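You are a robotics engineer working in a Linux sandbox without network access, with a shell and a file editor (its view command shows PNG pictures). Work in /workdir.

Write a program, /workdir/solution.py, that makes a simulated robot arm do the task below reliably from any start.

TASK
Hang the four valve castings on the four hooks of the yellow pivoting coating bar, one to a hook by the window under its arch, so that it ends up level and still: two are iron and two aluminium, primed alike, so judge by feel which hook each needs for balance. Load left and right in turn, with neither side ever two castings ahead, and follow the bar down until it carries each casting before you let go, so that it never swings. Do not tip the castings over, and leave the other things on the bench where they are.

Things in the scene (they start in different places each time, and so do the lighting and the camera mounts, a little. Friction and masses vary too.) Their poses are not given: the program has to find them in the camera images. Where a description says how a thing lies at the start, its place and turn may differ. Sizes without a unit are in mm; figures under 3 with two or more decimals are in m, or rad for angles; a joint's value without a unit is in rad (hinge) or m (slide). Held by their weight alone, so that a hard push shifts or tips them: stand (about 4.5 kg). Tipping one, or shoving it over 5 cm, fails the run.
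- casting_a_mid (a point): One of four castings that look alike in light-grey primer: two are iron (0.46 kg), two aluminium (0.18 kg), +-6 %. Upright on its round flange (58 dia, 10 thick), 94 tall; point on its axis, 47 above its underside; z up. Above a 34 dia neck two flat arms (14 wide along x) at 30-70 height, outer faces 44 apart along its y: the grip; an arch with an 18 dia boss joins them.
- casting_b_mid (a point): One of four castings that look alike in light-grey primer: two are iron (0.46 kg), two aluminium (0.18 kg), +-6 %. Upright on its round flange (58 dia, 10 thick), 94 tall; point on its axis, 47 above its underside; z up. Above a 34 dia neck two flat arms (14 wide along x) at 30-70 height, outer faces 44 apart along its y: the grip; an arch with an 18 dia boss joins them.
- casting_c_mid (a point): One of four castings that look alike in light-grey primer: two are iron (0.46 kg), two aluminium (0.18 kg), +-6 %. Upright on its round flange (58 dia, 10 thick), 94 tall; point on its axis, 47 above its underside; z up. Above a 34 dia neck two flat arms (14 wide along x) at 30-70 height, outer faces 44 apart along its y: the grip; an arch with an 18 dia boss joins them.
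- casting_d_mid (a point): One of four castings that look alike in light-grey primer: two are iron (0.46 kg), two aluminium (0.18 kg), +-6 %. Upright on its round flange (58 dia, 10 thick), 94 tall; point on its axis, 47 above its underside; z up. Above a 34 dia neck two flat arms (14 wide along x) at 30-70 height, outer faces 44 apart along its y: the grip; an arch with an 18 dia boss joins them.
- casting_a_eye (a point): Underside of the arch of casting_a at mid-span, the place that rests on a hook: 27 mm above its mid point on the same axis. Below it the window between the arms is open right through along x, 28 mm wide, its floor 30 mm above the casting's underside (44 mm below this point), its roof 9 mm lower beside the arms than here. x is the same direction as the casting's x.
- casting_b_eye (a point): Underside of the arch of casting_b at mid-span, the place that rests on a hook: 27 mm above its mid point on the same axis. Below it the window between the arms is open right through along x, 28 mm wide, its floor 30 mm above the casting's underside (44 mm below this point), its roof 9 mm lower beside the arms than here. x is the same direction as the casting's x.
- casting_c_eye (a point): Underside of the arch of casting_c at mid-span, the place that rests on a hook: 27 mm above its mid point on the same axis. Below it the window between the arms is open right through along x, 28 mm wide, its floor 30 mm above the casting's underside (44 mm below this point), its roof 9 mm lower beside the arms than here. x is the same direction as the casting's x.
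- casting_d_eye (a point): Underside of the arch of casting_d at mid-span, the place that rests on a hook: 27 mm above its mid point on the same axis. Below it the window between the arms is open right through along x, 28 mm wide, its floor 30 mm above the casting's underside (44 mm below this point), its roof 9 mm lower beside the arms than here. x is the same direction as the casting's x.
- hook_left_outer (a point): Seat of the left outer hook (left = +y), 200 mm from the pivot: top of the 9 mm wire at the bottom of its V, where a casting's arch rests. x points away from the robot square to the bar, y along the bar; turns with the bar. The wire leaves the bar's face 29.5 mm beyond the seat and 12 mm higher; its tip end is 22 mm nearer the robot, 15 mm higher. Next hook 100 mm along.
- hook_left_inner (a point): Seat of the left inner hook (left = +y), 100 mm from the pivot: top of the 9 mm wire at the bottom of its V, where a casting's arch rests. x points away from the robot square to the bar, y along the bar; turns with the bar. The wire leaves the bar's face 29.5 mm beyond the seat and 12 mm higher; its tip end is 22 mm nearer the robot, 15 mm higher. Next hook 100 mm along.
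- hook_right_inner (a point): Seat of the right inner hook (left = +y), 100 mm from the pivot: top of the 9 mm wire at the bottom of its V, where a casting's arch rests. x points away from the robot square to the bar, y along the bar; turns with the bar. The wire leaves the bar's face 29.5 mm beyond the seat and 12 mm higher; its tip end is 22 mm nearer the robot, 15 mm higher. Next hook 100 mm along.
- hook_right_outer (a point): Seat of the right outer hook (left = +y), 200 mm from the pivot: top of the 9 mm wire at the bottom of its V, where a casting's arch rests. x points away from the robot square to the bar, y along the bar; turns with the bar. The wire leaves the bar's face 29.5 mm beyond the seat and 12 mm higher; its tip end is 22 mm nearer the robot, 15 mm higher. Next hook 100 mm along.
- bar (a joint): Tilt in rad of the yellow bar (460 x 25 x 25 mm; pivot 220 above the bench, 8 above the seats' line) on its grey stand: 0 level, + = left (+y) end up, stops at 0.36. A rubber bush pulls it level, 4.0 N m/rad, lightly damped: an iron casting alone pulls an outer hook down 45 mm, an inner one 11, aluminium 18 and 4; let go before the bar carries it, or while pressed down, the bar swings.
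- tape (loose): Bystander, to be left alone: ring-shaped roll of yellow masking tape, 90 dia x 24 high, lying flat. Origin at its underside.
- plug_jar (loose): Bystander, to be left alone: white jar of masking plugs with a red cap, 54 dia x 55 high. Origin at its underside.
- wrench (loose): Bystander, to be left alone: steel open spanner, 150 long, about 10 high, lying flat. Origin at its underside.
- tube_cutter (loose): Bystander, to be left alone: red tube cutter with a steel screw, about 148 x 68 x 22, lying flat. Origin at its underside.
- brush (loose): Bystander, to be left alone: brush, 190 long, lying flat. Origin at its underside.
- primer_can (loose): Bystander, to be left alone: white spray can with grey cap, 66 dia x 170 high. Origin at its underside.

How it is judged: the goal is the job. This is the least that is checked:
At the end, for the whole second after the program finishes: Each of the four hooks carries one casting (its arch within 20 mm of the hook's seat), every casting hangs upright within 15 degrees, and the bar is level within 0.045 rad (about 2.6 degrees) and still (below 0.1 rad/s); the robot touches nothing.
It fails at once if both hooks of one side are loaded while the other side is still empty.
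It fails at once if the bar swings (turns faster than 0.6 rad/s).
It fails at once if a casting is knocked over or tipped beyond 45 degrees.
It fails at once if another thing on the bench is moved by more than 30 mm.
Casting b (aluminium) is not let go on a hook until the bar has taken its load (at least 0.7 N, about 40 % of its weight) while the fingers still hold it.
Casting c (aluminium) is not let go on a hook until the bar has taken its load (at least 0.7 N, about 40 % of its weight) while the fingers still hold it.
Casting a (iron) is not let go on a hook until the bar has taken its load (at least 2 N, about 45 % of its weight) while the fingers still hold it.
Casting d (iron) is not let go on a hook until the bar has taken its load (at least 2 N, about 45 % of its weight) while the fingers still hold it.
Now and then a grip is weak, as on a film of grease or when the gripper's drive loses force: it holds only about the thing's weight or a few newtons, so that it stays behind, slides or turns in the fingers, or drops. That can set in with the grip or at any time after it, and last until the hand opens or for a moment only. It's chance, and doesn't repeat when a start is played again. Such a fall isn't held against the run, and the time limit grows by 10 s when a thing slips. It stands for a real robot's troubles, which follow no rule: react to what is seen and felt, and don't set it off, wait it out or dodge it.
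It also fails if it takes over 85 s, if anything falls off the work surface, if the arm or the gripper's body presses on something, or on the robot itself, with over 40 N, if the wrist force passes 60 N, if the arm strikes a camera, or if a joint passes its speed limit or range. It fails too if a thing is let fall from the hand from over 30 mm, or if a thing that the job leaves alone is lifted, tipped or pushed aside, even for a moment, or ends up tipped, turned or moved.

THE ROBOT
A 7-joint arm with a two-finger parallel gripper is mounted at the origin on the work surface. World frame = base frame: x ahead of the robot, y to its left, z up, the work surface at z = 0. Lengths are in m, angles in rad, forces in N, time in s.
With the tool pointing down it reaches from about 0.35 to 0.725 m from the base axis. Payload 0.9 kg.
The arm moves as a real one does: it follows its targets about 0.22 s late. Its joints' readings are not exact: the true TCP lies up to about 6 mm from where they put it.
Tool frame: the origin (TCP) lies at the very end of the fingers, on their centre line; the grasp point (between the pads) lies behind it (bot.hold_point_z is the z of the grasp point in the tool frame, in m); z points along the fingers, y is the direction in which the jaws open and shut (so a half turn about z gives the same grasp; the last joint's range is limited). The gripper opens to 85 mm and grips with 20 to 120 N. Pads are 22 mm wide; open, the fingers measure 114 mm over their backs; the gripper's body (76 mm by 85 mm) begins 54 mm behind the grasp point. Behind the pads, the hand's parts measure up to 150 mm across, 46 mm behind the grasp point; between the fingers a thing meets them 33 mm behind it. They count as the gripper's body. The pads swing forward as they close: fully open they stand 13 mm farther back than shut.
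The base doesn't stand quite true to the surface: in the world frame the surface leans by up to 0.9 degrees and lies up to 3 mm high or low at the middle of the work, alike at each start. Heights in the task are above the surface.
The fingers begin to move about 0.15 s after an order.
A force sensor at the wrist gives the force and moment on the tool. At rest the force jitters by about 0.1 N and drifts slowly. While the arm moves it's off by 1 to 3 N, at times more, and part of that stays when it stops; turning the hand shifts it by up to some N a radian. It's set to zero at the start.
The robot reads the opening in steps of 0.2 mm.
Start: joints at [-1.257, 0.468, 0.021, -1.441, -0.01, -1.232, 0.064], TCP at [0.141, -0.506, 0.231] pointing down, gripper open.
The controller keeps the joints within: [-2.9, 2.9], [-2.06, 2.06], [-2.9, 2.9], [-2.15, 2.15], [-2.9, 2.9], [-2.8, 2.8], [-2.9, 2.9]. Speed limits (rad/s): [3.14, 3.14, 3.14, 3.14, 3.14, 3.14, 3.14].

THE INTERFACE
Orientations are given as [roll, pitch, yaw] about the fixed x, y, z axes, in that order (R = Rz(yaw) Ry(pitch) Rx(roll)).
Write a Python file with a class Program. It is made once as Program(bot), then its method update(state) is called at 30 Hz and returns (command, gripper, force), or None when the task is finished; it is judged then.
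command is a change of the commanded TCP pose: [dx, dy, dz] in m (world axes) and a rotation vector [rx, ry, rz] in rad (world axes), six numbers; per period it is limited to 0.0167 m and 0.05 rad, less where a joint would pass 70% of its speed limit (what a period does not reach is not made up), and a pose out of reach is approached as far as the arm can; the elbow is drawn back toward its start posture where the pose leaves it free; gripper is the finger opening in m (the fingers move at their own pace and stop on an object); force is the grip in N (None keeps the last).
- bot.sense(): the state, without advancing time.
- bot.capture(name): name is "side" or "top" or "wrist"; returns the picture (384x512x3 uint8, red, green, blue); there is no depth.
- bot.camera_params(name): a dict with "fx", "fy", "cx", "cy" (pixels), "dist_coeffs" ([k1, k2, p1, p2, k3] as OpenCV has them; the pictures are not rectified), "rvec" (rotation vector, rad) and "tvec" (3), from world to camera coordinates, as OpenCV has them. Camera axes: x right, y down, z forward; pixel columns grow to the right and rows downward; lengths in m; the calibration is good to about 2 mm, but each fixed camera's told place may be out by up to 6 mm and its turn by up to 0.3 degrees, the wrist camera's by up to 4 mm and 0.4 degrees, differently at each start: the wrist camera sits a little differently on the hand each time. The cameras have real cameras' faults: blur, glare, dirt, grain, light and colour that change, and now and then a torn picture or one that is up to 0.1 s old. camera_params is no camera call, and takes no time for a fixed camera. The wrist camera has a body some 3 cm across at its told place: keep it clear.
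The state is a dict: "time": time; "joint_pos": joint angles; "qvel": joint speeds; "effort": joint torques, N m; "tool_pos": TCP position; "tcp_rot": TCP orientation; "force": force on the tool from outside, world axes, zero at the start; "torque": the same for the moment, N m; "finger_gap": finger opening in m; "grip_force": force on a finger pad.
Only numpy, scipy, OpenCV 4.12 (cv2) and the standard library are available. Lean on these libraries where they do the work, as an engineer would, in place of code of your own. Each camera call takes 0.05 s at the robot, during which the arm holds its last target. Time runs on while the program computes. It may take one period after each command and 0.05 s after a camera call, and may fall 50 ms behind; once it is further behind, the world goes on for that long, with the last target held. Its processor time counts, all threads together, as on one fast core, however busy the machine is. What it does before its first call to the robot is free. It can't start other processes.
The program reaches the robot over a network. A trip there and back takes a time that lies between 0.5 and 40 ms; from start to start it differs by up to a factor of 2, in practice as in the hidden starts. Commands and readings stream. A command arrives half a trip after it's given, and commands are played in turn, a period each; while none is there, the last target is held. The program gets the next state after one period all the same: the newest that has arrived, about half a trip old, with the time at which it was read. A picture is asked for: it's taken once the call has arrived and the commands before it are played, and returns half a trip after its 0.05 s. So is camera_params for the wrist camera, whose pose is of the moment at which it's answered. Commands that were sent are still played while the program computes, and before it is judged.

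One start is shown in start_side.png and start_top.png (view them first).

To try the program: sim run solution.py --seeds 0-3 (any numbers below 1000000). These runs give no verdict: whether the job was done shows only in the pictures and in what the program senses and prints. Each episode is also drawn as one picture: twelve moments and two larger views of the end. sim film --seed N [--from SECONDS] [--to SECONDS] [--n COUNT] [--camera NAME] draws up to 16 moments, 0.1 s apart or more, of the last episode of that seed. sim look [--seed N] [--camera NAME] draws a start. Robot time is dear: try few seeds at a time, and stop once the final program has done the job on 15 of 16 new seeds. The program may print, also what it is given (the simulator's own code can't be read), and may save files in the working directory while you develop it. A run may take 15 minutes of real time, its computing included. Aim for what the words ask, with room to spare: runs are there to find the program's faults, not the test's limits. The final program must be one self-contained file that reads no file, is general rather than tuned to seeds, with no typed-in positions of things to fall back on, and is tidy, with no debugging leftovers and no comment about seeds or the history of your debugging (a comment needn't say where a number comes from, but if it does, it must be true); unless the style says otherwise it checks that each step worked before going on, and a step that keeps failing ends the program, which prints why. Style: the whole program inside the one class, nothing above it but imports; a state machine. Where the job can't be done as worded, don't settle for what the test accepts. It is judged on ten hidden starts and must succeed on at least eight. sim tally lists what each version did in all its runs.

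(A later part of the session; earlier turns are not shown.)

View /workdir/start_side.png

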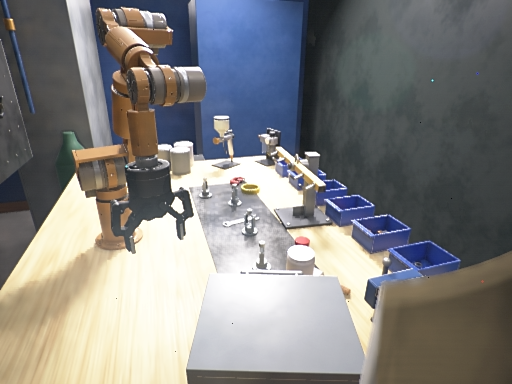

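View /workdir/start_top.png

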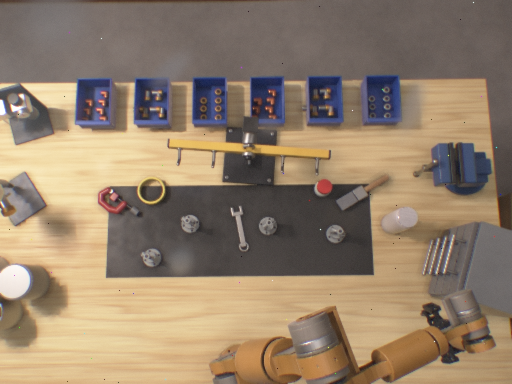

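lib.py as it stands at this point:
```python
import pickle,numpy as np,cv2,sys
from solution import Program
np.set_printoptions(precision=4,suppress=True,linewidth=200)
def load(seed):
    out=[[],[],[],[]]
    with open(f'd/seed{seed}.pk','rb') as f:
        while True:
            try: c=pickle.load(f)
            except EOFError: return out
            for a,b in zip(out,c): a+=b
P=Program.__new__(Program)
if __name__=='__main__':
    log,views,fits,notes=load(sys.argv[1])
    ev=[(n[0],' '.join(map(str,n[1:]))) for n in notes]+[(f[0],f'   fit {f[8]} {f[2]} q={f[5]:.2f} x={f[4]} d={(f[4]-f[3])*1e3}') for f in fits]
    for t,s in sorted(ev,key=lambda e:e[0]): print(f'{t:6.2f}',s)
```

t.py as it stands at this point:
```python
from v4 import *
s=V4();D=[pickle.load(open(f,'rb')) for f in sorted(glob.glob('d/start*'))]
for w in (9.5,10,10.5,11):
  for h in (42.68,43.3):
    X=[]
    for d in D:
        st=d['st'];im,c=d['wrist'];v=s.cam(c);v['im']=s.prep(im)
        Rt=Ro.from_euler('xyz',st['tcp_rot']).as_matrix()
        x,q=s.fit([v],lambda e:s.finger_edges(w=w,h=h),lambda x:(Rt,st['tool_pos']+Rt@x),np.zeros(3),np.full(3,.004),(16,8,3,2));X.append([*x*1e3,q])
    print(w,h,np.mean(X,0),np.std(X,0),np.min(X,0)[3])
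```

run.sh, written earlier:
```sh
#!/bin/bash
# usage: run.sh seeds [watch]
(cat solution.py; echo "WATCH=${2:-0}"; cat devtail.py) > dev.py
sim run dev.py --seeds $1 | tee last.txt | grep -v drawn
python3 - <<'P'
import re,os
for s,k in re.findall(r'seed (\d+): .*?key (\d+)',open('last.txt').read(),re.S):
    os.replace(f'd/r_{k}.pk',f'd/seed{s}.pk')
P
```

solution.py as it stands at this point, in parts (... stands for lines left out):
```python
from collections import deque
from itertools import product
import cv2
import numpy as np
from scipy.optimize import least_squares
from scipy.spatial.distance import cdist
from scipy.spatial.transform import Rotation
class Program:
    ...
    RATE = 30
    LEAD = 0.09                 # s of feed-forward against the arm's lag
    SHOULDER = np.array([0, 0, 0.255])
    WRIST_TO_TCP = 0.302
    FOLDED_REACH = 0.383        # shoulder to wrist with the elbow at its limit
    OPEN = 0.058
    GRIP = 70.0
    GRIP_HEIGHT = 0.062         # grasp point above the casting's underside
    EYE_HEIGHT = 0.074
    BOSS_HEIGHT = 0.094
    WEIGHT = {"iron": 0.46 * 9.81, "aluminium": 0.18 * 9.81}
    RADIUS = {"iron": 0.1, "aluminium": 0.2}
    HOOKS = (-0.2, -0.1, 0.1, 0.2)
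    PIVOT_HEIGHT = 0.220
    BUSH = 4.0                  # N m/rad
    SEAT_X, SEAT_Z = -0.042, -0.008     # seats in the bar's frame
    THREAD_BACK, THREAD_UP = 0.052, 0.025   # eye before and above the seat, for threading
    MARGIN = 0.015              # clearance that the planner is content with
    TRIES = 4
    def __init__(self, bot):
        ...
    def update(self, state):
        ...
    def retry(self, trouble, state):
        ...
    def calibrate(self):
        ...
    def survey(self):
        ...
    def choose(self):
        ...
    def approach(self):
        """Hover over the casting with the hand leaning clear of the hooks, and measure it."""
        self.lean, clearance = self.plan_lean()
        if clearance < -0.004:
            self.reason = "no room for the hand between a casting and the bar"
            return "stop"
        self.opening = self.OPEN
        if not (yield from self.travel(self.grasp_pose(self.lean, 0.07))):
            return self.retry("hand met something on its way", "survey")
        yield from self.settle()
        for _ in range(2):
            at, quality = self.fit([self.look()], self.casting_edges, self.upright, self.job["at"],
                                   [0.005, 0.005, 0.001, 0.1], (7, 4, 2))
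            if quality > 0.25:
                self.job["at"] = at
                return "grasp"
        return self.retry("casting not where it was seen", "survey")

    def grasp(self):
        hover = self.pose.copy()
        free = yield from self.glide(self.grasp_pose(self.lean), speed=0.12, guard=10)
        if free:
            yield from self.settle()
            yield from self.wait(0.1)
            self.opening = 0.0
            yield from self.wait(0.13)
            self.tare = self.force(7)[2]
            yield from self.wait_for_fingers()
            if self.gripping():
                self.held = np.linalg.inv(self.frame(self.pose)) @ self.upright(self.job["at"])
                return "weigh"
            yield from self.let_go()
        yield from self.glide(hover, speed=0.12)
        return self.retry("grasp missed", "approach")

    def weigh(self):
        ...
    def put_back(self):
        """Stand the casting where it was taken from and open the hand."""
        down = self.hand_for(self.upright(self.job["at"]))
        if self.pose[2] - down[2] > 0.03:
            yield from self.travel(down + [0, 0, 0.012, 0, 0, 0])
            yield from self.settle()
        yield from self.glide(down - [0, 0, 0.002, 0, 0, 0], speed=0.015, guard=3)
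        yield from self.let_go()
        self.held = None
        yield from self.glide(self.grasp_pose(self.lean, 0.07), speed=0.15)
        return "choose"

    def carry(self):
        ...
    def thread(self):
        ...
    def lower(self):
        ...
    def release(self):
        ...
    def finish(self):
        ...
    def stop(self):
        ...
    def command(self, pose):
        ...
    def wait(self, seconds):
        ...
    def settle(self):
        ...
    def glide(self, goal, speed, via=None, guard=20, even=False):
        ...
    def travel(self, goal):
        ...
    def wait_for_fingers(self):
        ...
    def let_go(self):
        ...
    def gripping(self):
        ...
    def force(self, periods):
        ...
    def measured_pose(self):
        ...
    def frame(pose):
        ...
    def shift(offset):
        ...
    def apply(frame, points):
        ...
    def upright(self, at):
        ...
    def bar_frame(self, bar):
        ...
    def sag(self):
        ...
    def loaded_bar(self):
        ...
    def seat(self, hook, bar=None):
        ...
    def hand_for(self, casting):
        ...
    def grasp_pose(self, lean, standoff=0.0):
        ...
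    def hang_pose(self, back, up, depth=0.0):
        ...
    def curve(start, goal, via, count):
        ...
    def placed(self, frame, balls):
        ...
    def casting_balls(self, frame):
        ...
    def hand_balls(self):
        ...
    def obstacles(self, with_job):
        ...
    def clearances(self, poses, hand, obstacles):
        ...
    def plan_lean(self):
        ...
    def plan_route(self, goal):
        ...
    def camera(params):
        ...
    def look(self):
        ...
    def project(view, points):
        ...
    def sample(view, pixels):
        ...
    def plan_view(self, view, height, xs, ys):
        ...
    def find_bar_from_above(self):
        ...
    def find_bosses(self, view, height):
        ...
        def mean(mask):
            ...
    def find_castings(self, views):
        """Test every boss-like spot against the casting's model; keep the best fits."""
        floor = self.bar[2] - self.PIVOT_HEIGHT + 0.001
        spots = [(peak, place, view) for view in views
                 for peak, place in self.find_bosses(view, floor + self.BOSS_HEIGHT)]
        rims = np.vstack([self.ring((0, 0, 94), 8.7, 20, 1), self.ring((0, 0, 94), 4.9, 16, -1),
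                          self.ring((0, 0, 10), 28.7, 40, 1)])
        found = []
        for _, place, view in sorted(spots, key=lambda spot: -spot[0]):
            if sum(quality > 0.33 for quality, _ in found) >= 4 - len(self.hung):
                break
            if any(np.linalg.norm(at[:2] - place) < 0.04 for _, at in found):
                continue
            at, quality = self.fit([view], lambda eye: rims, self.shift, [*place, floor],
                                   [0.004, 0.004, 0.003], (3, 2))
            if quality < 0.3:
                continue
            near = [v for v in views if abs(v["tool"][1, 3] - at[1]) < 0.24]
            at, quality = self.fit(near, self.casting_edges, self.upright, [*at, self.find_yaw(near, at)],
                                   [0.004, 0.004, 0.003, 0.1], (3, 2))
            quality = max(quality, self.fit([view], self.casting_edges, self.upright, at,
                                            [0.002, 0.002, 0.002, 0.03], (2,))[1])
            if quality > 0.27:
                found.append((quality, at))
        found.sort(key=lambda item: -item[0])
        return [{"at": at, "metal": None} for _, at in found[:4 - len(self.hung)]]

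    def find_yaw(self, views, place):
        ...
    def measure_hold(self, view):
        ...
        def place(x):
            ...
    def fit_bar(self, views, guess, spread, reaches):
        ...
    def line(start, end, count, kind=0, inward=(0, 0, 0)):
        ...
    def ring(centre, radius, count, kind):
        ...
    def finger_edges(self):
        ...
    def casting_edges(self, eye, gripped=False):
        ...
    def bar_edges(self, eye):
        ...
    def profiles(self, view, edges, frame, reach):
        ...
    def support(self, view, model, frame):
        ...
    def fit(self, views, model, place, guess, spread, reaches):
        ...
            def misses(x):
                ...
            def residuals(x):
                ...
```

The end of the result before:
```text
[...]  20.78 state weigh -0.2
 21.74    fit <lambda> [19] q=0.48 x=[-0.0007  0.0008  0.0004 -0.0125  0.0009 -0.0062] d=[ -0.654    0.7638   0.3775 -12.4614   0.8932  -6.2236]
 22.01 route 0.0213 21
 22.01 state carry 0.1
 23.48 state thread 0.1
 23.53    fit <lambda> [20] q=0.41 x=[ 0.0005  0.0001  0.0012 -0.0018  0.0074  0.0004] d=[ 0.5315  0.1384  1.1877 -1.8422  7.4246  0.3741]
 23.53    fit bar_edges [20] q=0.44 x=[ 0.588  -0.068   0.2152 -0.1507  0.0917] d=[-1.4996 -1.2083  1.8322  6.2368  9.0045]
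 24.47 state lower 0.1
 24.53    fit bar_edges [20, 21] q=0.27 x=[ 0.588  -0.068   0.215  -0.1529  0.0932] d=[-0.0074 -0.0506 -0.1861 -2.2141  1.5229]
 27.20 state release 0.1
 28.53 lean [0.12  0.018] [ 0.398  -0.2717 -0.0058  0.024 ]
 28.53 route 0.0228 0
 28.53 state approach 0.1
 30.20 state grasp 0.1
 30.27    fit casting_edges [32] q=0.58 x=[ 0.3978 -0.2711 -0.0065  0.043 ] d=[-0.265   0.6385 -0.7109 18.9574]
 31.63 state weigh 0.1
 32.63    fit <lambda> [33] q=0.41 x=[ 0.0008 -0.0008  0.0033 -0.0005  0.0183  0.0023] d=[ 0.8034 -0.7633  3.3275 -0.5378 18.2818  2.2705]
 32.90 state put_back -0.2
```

```bash
cd /workdir; cat > plot.py <<'E'
from lib import *
def plot(seed,spans):
    log,views,fits,notes=load(seed)
    t=np.array([l[0]['time'] for l in log]);F=np.array([l[0]['force'] for l in log]);p=np.array([l[0]['tool_pos'] for l in log]);g=np.array([[l[0]['finger_gap'],l[0]['grip_force']] for l in log])
    rows=[]
    for a,b in spans:
        im=np.full((400,1500,3),255,'u1');m=(t>=a)&(t<=b);X=(t[m]-a)/(b-a)*1500
        for k in range(-6,4): cv2.line(im,(0,150-40*k),(1500,150-40*k),(215,215,215));cv2.putText(im,str(k),(0,150-40*k),0,.4,0)
        for k in range(int(a)+1,int(b)+1): x=int((k-a)/(b-a)*1500);cv2.line(im,(x,0),(x,400),(215,215,215));cv2.putText(im,str(k),(x,395),0,.4,0)
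        for y,c in ((150-40*F[m,0],(160,160,255)),(150-40*F[m,1],(130,220,130)),(150-40*F[m,2],(255,0,0)),((-p[m,2]*4000)%400,(0,0,0)),(400-g[m,1]*2,(200,0,200)),(400-g[m,0]*2000,(0,160,200))):
            cv2.polylines(im,[np.c_[X,y].astype('i4')],False,c,1,cv2.LINE_AA)
        for n in notes:
            if n[1]=='state' and a<n[0]<b: cv2.putText(im,n[2],(int((n[0]-a)/(b-a)*1500),12),0,.45,(0,0,160))
        rows.append(im)
    cv2.imwrite('m.png',np.vstack(rows))
if __name__=='__main__':
    a=list(map(float,sys.argv[2:]));plot(sys.argv[1],list(zip(a[::2],a[1::2])))
E
cat > ov.py <<'E'
from lib import *
log,views,fits,notes=load(sys.argv[1]);ims=[]
for k in map(int,sys.argv[2:]):
    v=views[k];im=cv2.resize(v['image'][...,::-1],None,fx=1.25,fy=1.25,interpolation=cv2.INTER_CUBIC)
    for f in fits:
        if f[2][-1]==k or (f[1] in('survey','approach') and k in f[2] and f[8]=='casting_edges'):
            eye=P.apply(np.linalg.inv(f[6]),v['frame'][:3,3])
            if f[8]=='bar_edges': E=P.bar_edges(eye)
            elif f[8]=='casting_edges' or len(f[4])==6: E=P.casting_edges(eye,len(f[4])==6)
            else: continue
            for u in P.project(v,P.apply(f[6],E[:,:3])):
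                if abs(u).max()<3000: cv2.circle(im,tuple(np.round((u+.5)*1.25-.5).astype(int).tolist()),1,(0,0,255),-1)
    cv2.putText(im,f"{k} {v['t']:.1f} {v['state']}",(5,470),0,.6,(0,255,0));ims.append(im)
while len(ims)%3: ims.append(0*ims[0])
cv2.imwrite('m2.png',np.vstack([np.hstack(ims[i:i+3]) for i in range(0,len(ims),3)]))
E
python3 plot.py 2 8 18 19 29; python3 ov.py 2 2 5 6 7 8 19 20 21 22
```

View /workdir/m.png

View /workdir/m2.png

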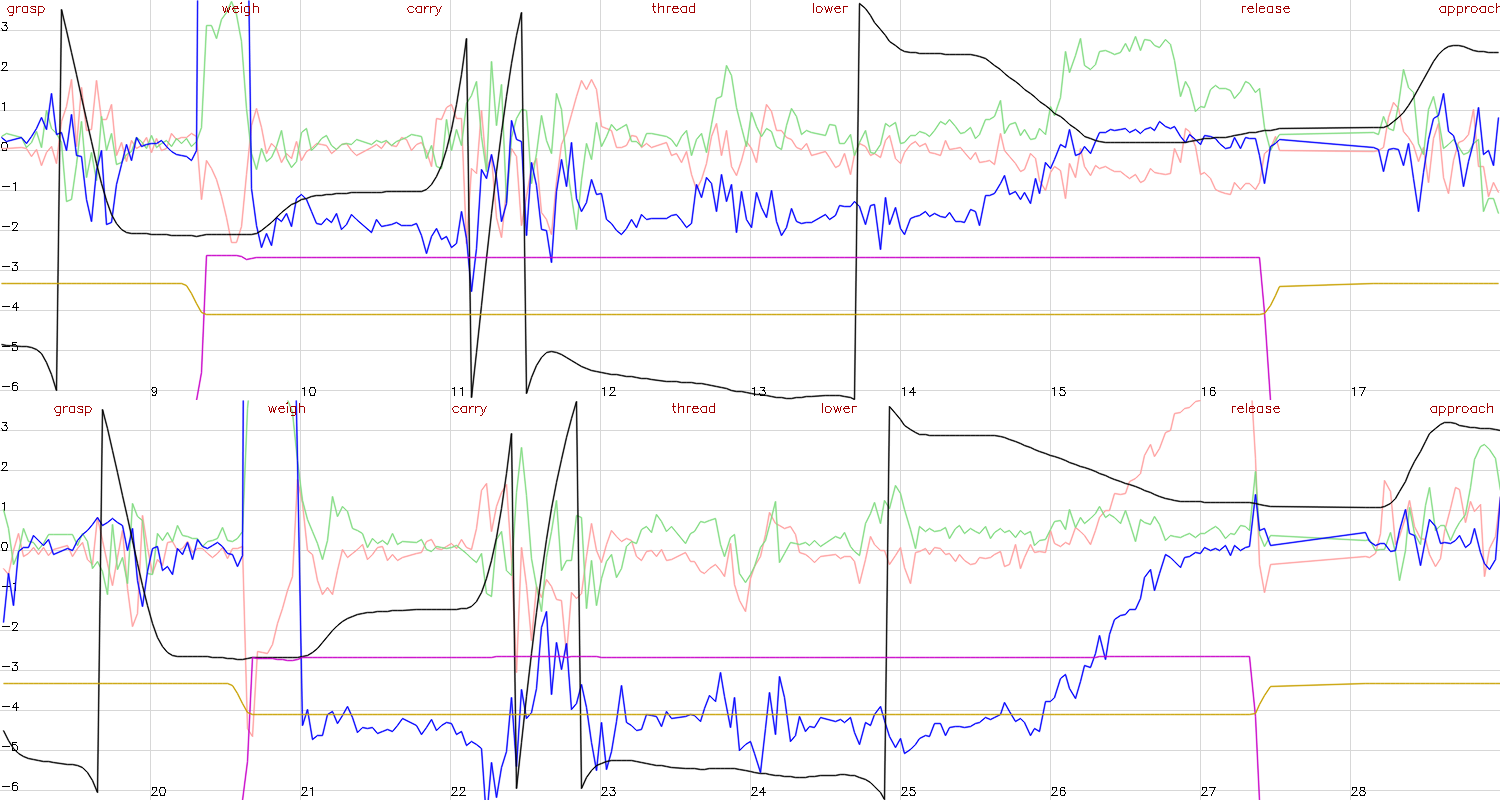

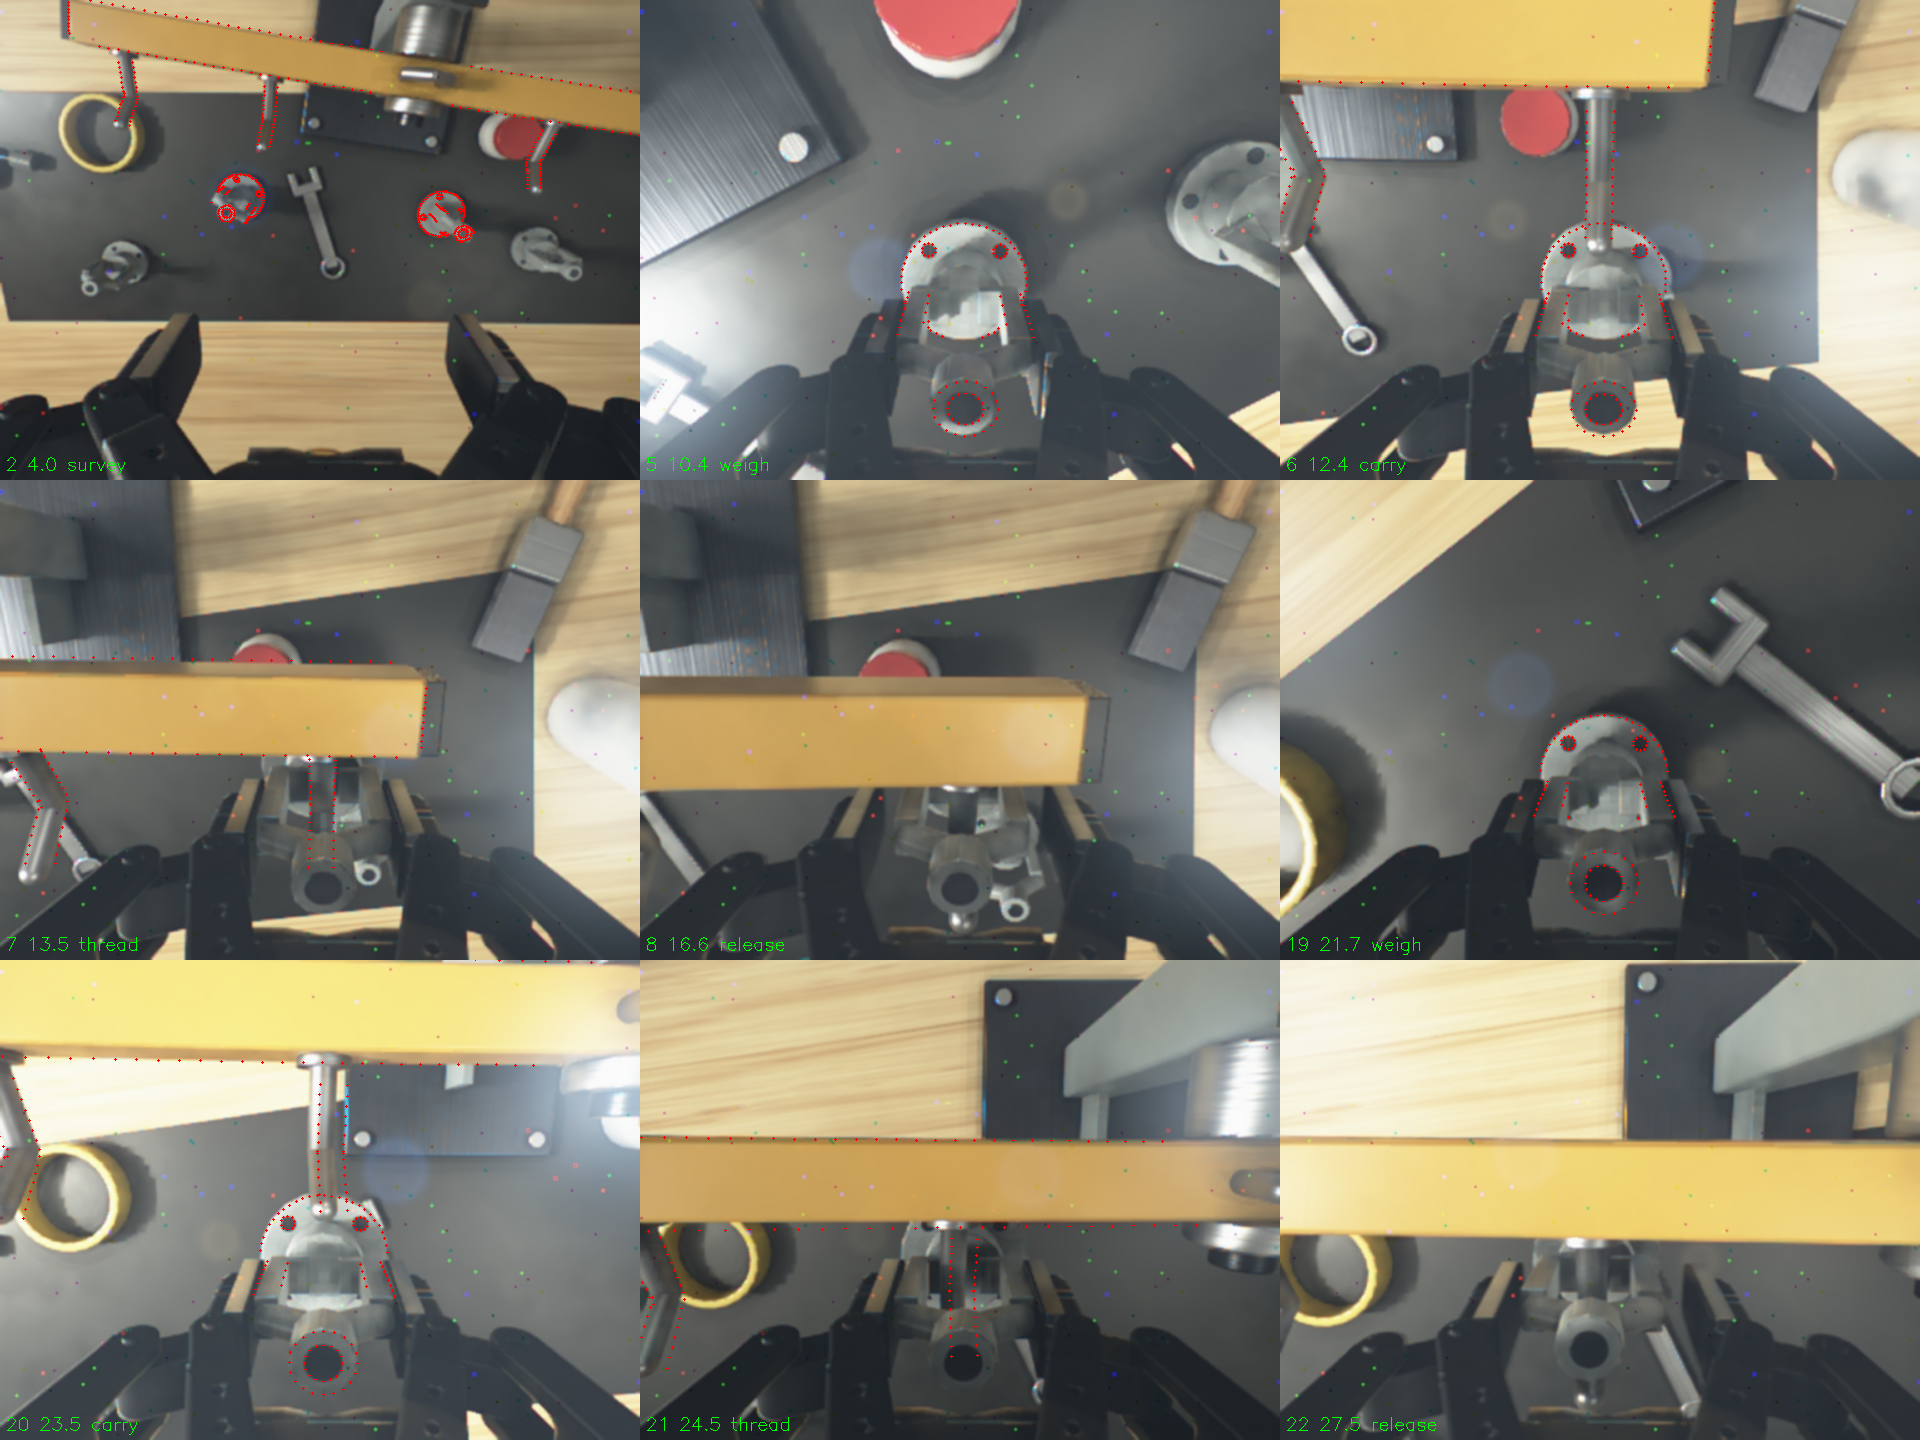

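```bash
cd /workdir; cat > t.py <<'E'
from lib import *
log,views,fits,notes=load(2)
for v in views: v['image']=v['image'].astype('f4')
B={f[2][-1]:f[4] for f in fits if f[8]=='bar_edges'}
for ids,g,h in (([6],B[7],-.2),([7],B[7],-.2),([20],B[21],.1),([21],B[21],.1),([20,21],B[21],.1)):
    x,q=P.fit_bar([views[i] for i in ids],g,[.005,.005,.005,.02,.03],(12,8,4,2));print(ids,x,q,(P.seat(h,x)-P.seat(h,g))*1e3, views[ids[0]]['frame'][:3,3])
for r,g,h,d in ((range(8,18),B[7],-.2,.088),(range(22,32),B[21],.1,-.11)):
    g=g+[0,0,0,0,d];g,q=P.fit_bar([views[r[0]]],g,[.003,.003,.003,.01,.02],(12,8,4,2))
    for i in r:
        x,q=P.fit_bar([views[i]],g,[.0001,.0001,.0001,.0003,.03],(8,4,2));print(round(views[i]['t'],2),x[4].round(4),round(q,2))
cv2.imwrite('m.png',np.vstack([np.hstack([views[i]['image'][130:384,140:380,::-1] for i in r[:8]]) for r in (range(8,18),range(22,32))]))
E
python3 t.py
```

View /workdir/m.png

```text
[6] [ 0.591  -0.0639  0.2129 -0.1515 -0.0068] 0.5968168353284927 [ 0.0122 -0.0409 -0.3276] [ 0.542  -0.259   0.3481]
[7] [ 0.5912 -0.0641  0.2151 -0.1574  0.012 ] 0.47193741497182834 [-0.8079  0.346  -1.8638] [ 0.597  -0.2664  0.3437]
[20] [ 0.5882 -0.068   0.2148 -0.1491  0.0952] 0.43390070045216406 [-0.2386 -0.119  -0.094 ] [0.5729 0.0386 0.3591]
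[21] [ 0.5889 -0.0649  0.2124 -0.1595  0.0862] 0.4514580637570064 [ 1.5219  3.3078 -3.3584] [0.6214 0.0284 0.3576]
[20, 21] [ 0.5888 -0.0648  0.2117 -0.1592  0.0877] 0.4356475338347962 [ 1.3891  3.3566 -3.92  ] [0.5729 0.0386 0.3591]
16.59 0.0831 0.42
16.65 0.0926 0.41
16.71 0.1006 0.4
16.77 0.1045 0.45
16.83 0.1023 0.46
16.89 0.099 0.48
16.95 0.0951 0.31
17.01 0.093 0.36
17.07 0.093 0.39
17.12 0.0946 0.34
27.53 -0.0217 0.35
27.59 -0.0243 0.32
27.65 -0.0264 0.35
27.71 -0.0309 0.27
27.77 -0.0319 0.25
27.82 -0.0339 0.27
27.88 -0.0341 0.33
27.94 -0.0318 0.25
28.01 -0.032 0.32
28.07 -0.0297 0.27
[ WARN:0@0.901] global loadsave.cpp:1063 imwrite_ Unsupported depth image for selected encoder is fallbacked to CV_8U.
```

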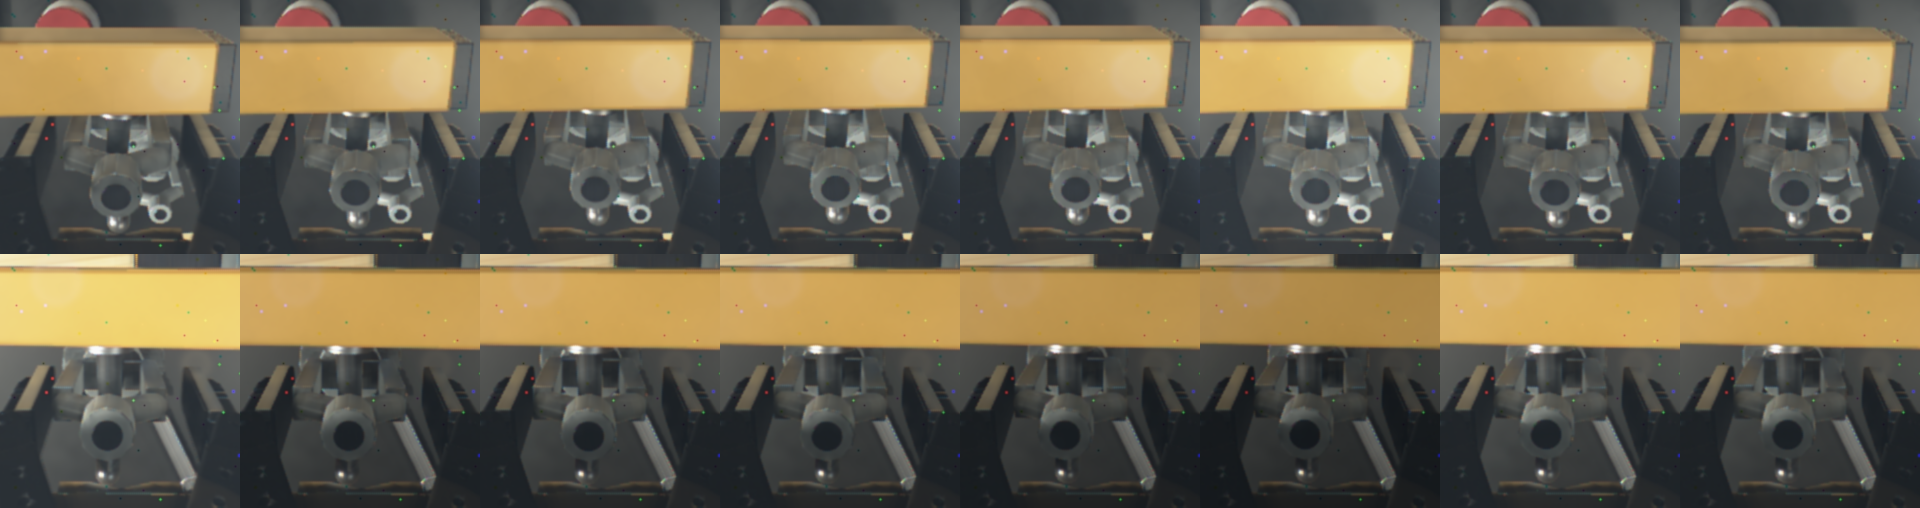

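```bash
cd /workdir; python3 - <<'E'
s=open('solution.py').read()
s=s.replace('''                self.held = np.linalg.inv(self.frame(self.pose)) @ self.upright(self.job["at"])
''','''                self.held = np.linalg.inv(self.frame(self.pose)) @ self.upright(self.job["at"])
                self.taken_at = self.pose.copy()
''')
s=s.replace('''        down = self.hand_for(self.upright(self.job["at"]))
''','''        down = self.taken_at
''').replace("down - [0, 0, 0.002, 0, 0, 0], speed=0.015, guard=3)","down + [0, 0, 0.001, 0, 0, 0], speed=0.015, guard=8)\n        yield from self.settle()")
open('solution.py','w').write(s)
E
./run.sh 0-3 8
```

```text
seed 0: ran (47.93 s, 0.22 s of it while the program computed)
  peaks (forces smoothed over 0.04 s; joint_speed as a share of its limit): {'wrist_N': 23.94, 'joint_speed': 0.42}
  printed:
    key 1799226486804481248
    10.6 s: 1.88 N, aluminium
    23.5 s: 1.90 N, aluminium
    36.4 s: 4.43 N, iron
    stopped with 2 castings hung: the bar does not take the casting's weight
seed 1: ran (56.17 s, 0.19 s of it while the program computed)
  peaks (forces smoothed over 0.04 s; joint_speed as a share of its limit): {'wrist_N': 22.33, 'joint_speed': 0.35}
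  printed:
    key 1799226486932937872
    9.7 s: 1.84 N, aluminium
    20.3 s: 1.98 N, aluminium
    32.1 s: 4.64 N, iron
    45.8 s: 5.01 N, iron
    four castings hung; bar tilt 0.004 rad, scatter 0.0003
seed 2: ran (69.03 s, 0.2 s of it while the program computed)
  peaks (forces smoothed over 0.04 s; joint_speed as a share of its limit): {'wrist_N': 25.63, 'joint_speed': 0.46}
  printed:
    key 1799226486287670524
    10.6 s: 1.97 N, aluminium
    21.8 s: 4.48 N, iron
    33.9 s: 1.73 N, aluminium
    40.6 s: 4.37 N, iron
    55.8 s: 1.80 N, aluminium
    four castings hung; bar tilt -0.014 rad, scatter 0.0020
seed 3: stopped at 61.85 s: the program stopped with an error, or used up its computing time (61.85 s, 0.13 s of it while the program computed)
  peaks (forces smoothed over 0.04 s; joint_speed as a share of its limit): {'wrist_N': 22.49, 'joint_speed': 0.43}
  printed:
    Traceback (most recent call last):
      File "/workdir/dev.py", line 808, in update
        s.notes.append((st['time'],'state',s.state,s.hook)); s.last=s.state; s.save()
                                                                             ~~~~~~^^
      File "/workdir/dev.py", line 802, in save
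        with open(f'/workdir/d/r_{s.key}.pk','ab') as f: pickle.dump((s.log,s.views[s.saved:],s.fits,s.notes),f)
                                                         ~~~~~~~~~~~^^^^^^^^^^^^^^^^^^^^^^^^^^^^^^^^^^^^^^^^^^^^
    OSError: [Errno 27] File too large
    key 1799226486869908198
    10.1 s: 4.80 N, iron
    22.0 s: 4.34 N, iron
    33.3 s: 1.83 N, aluminium
    44.0 s: 1.93 N, aluminium
    four castings hung; bar tilt 0.016 rad, scatter 0.0008
4 run
```

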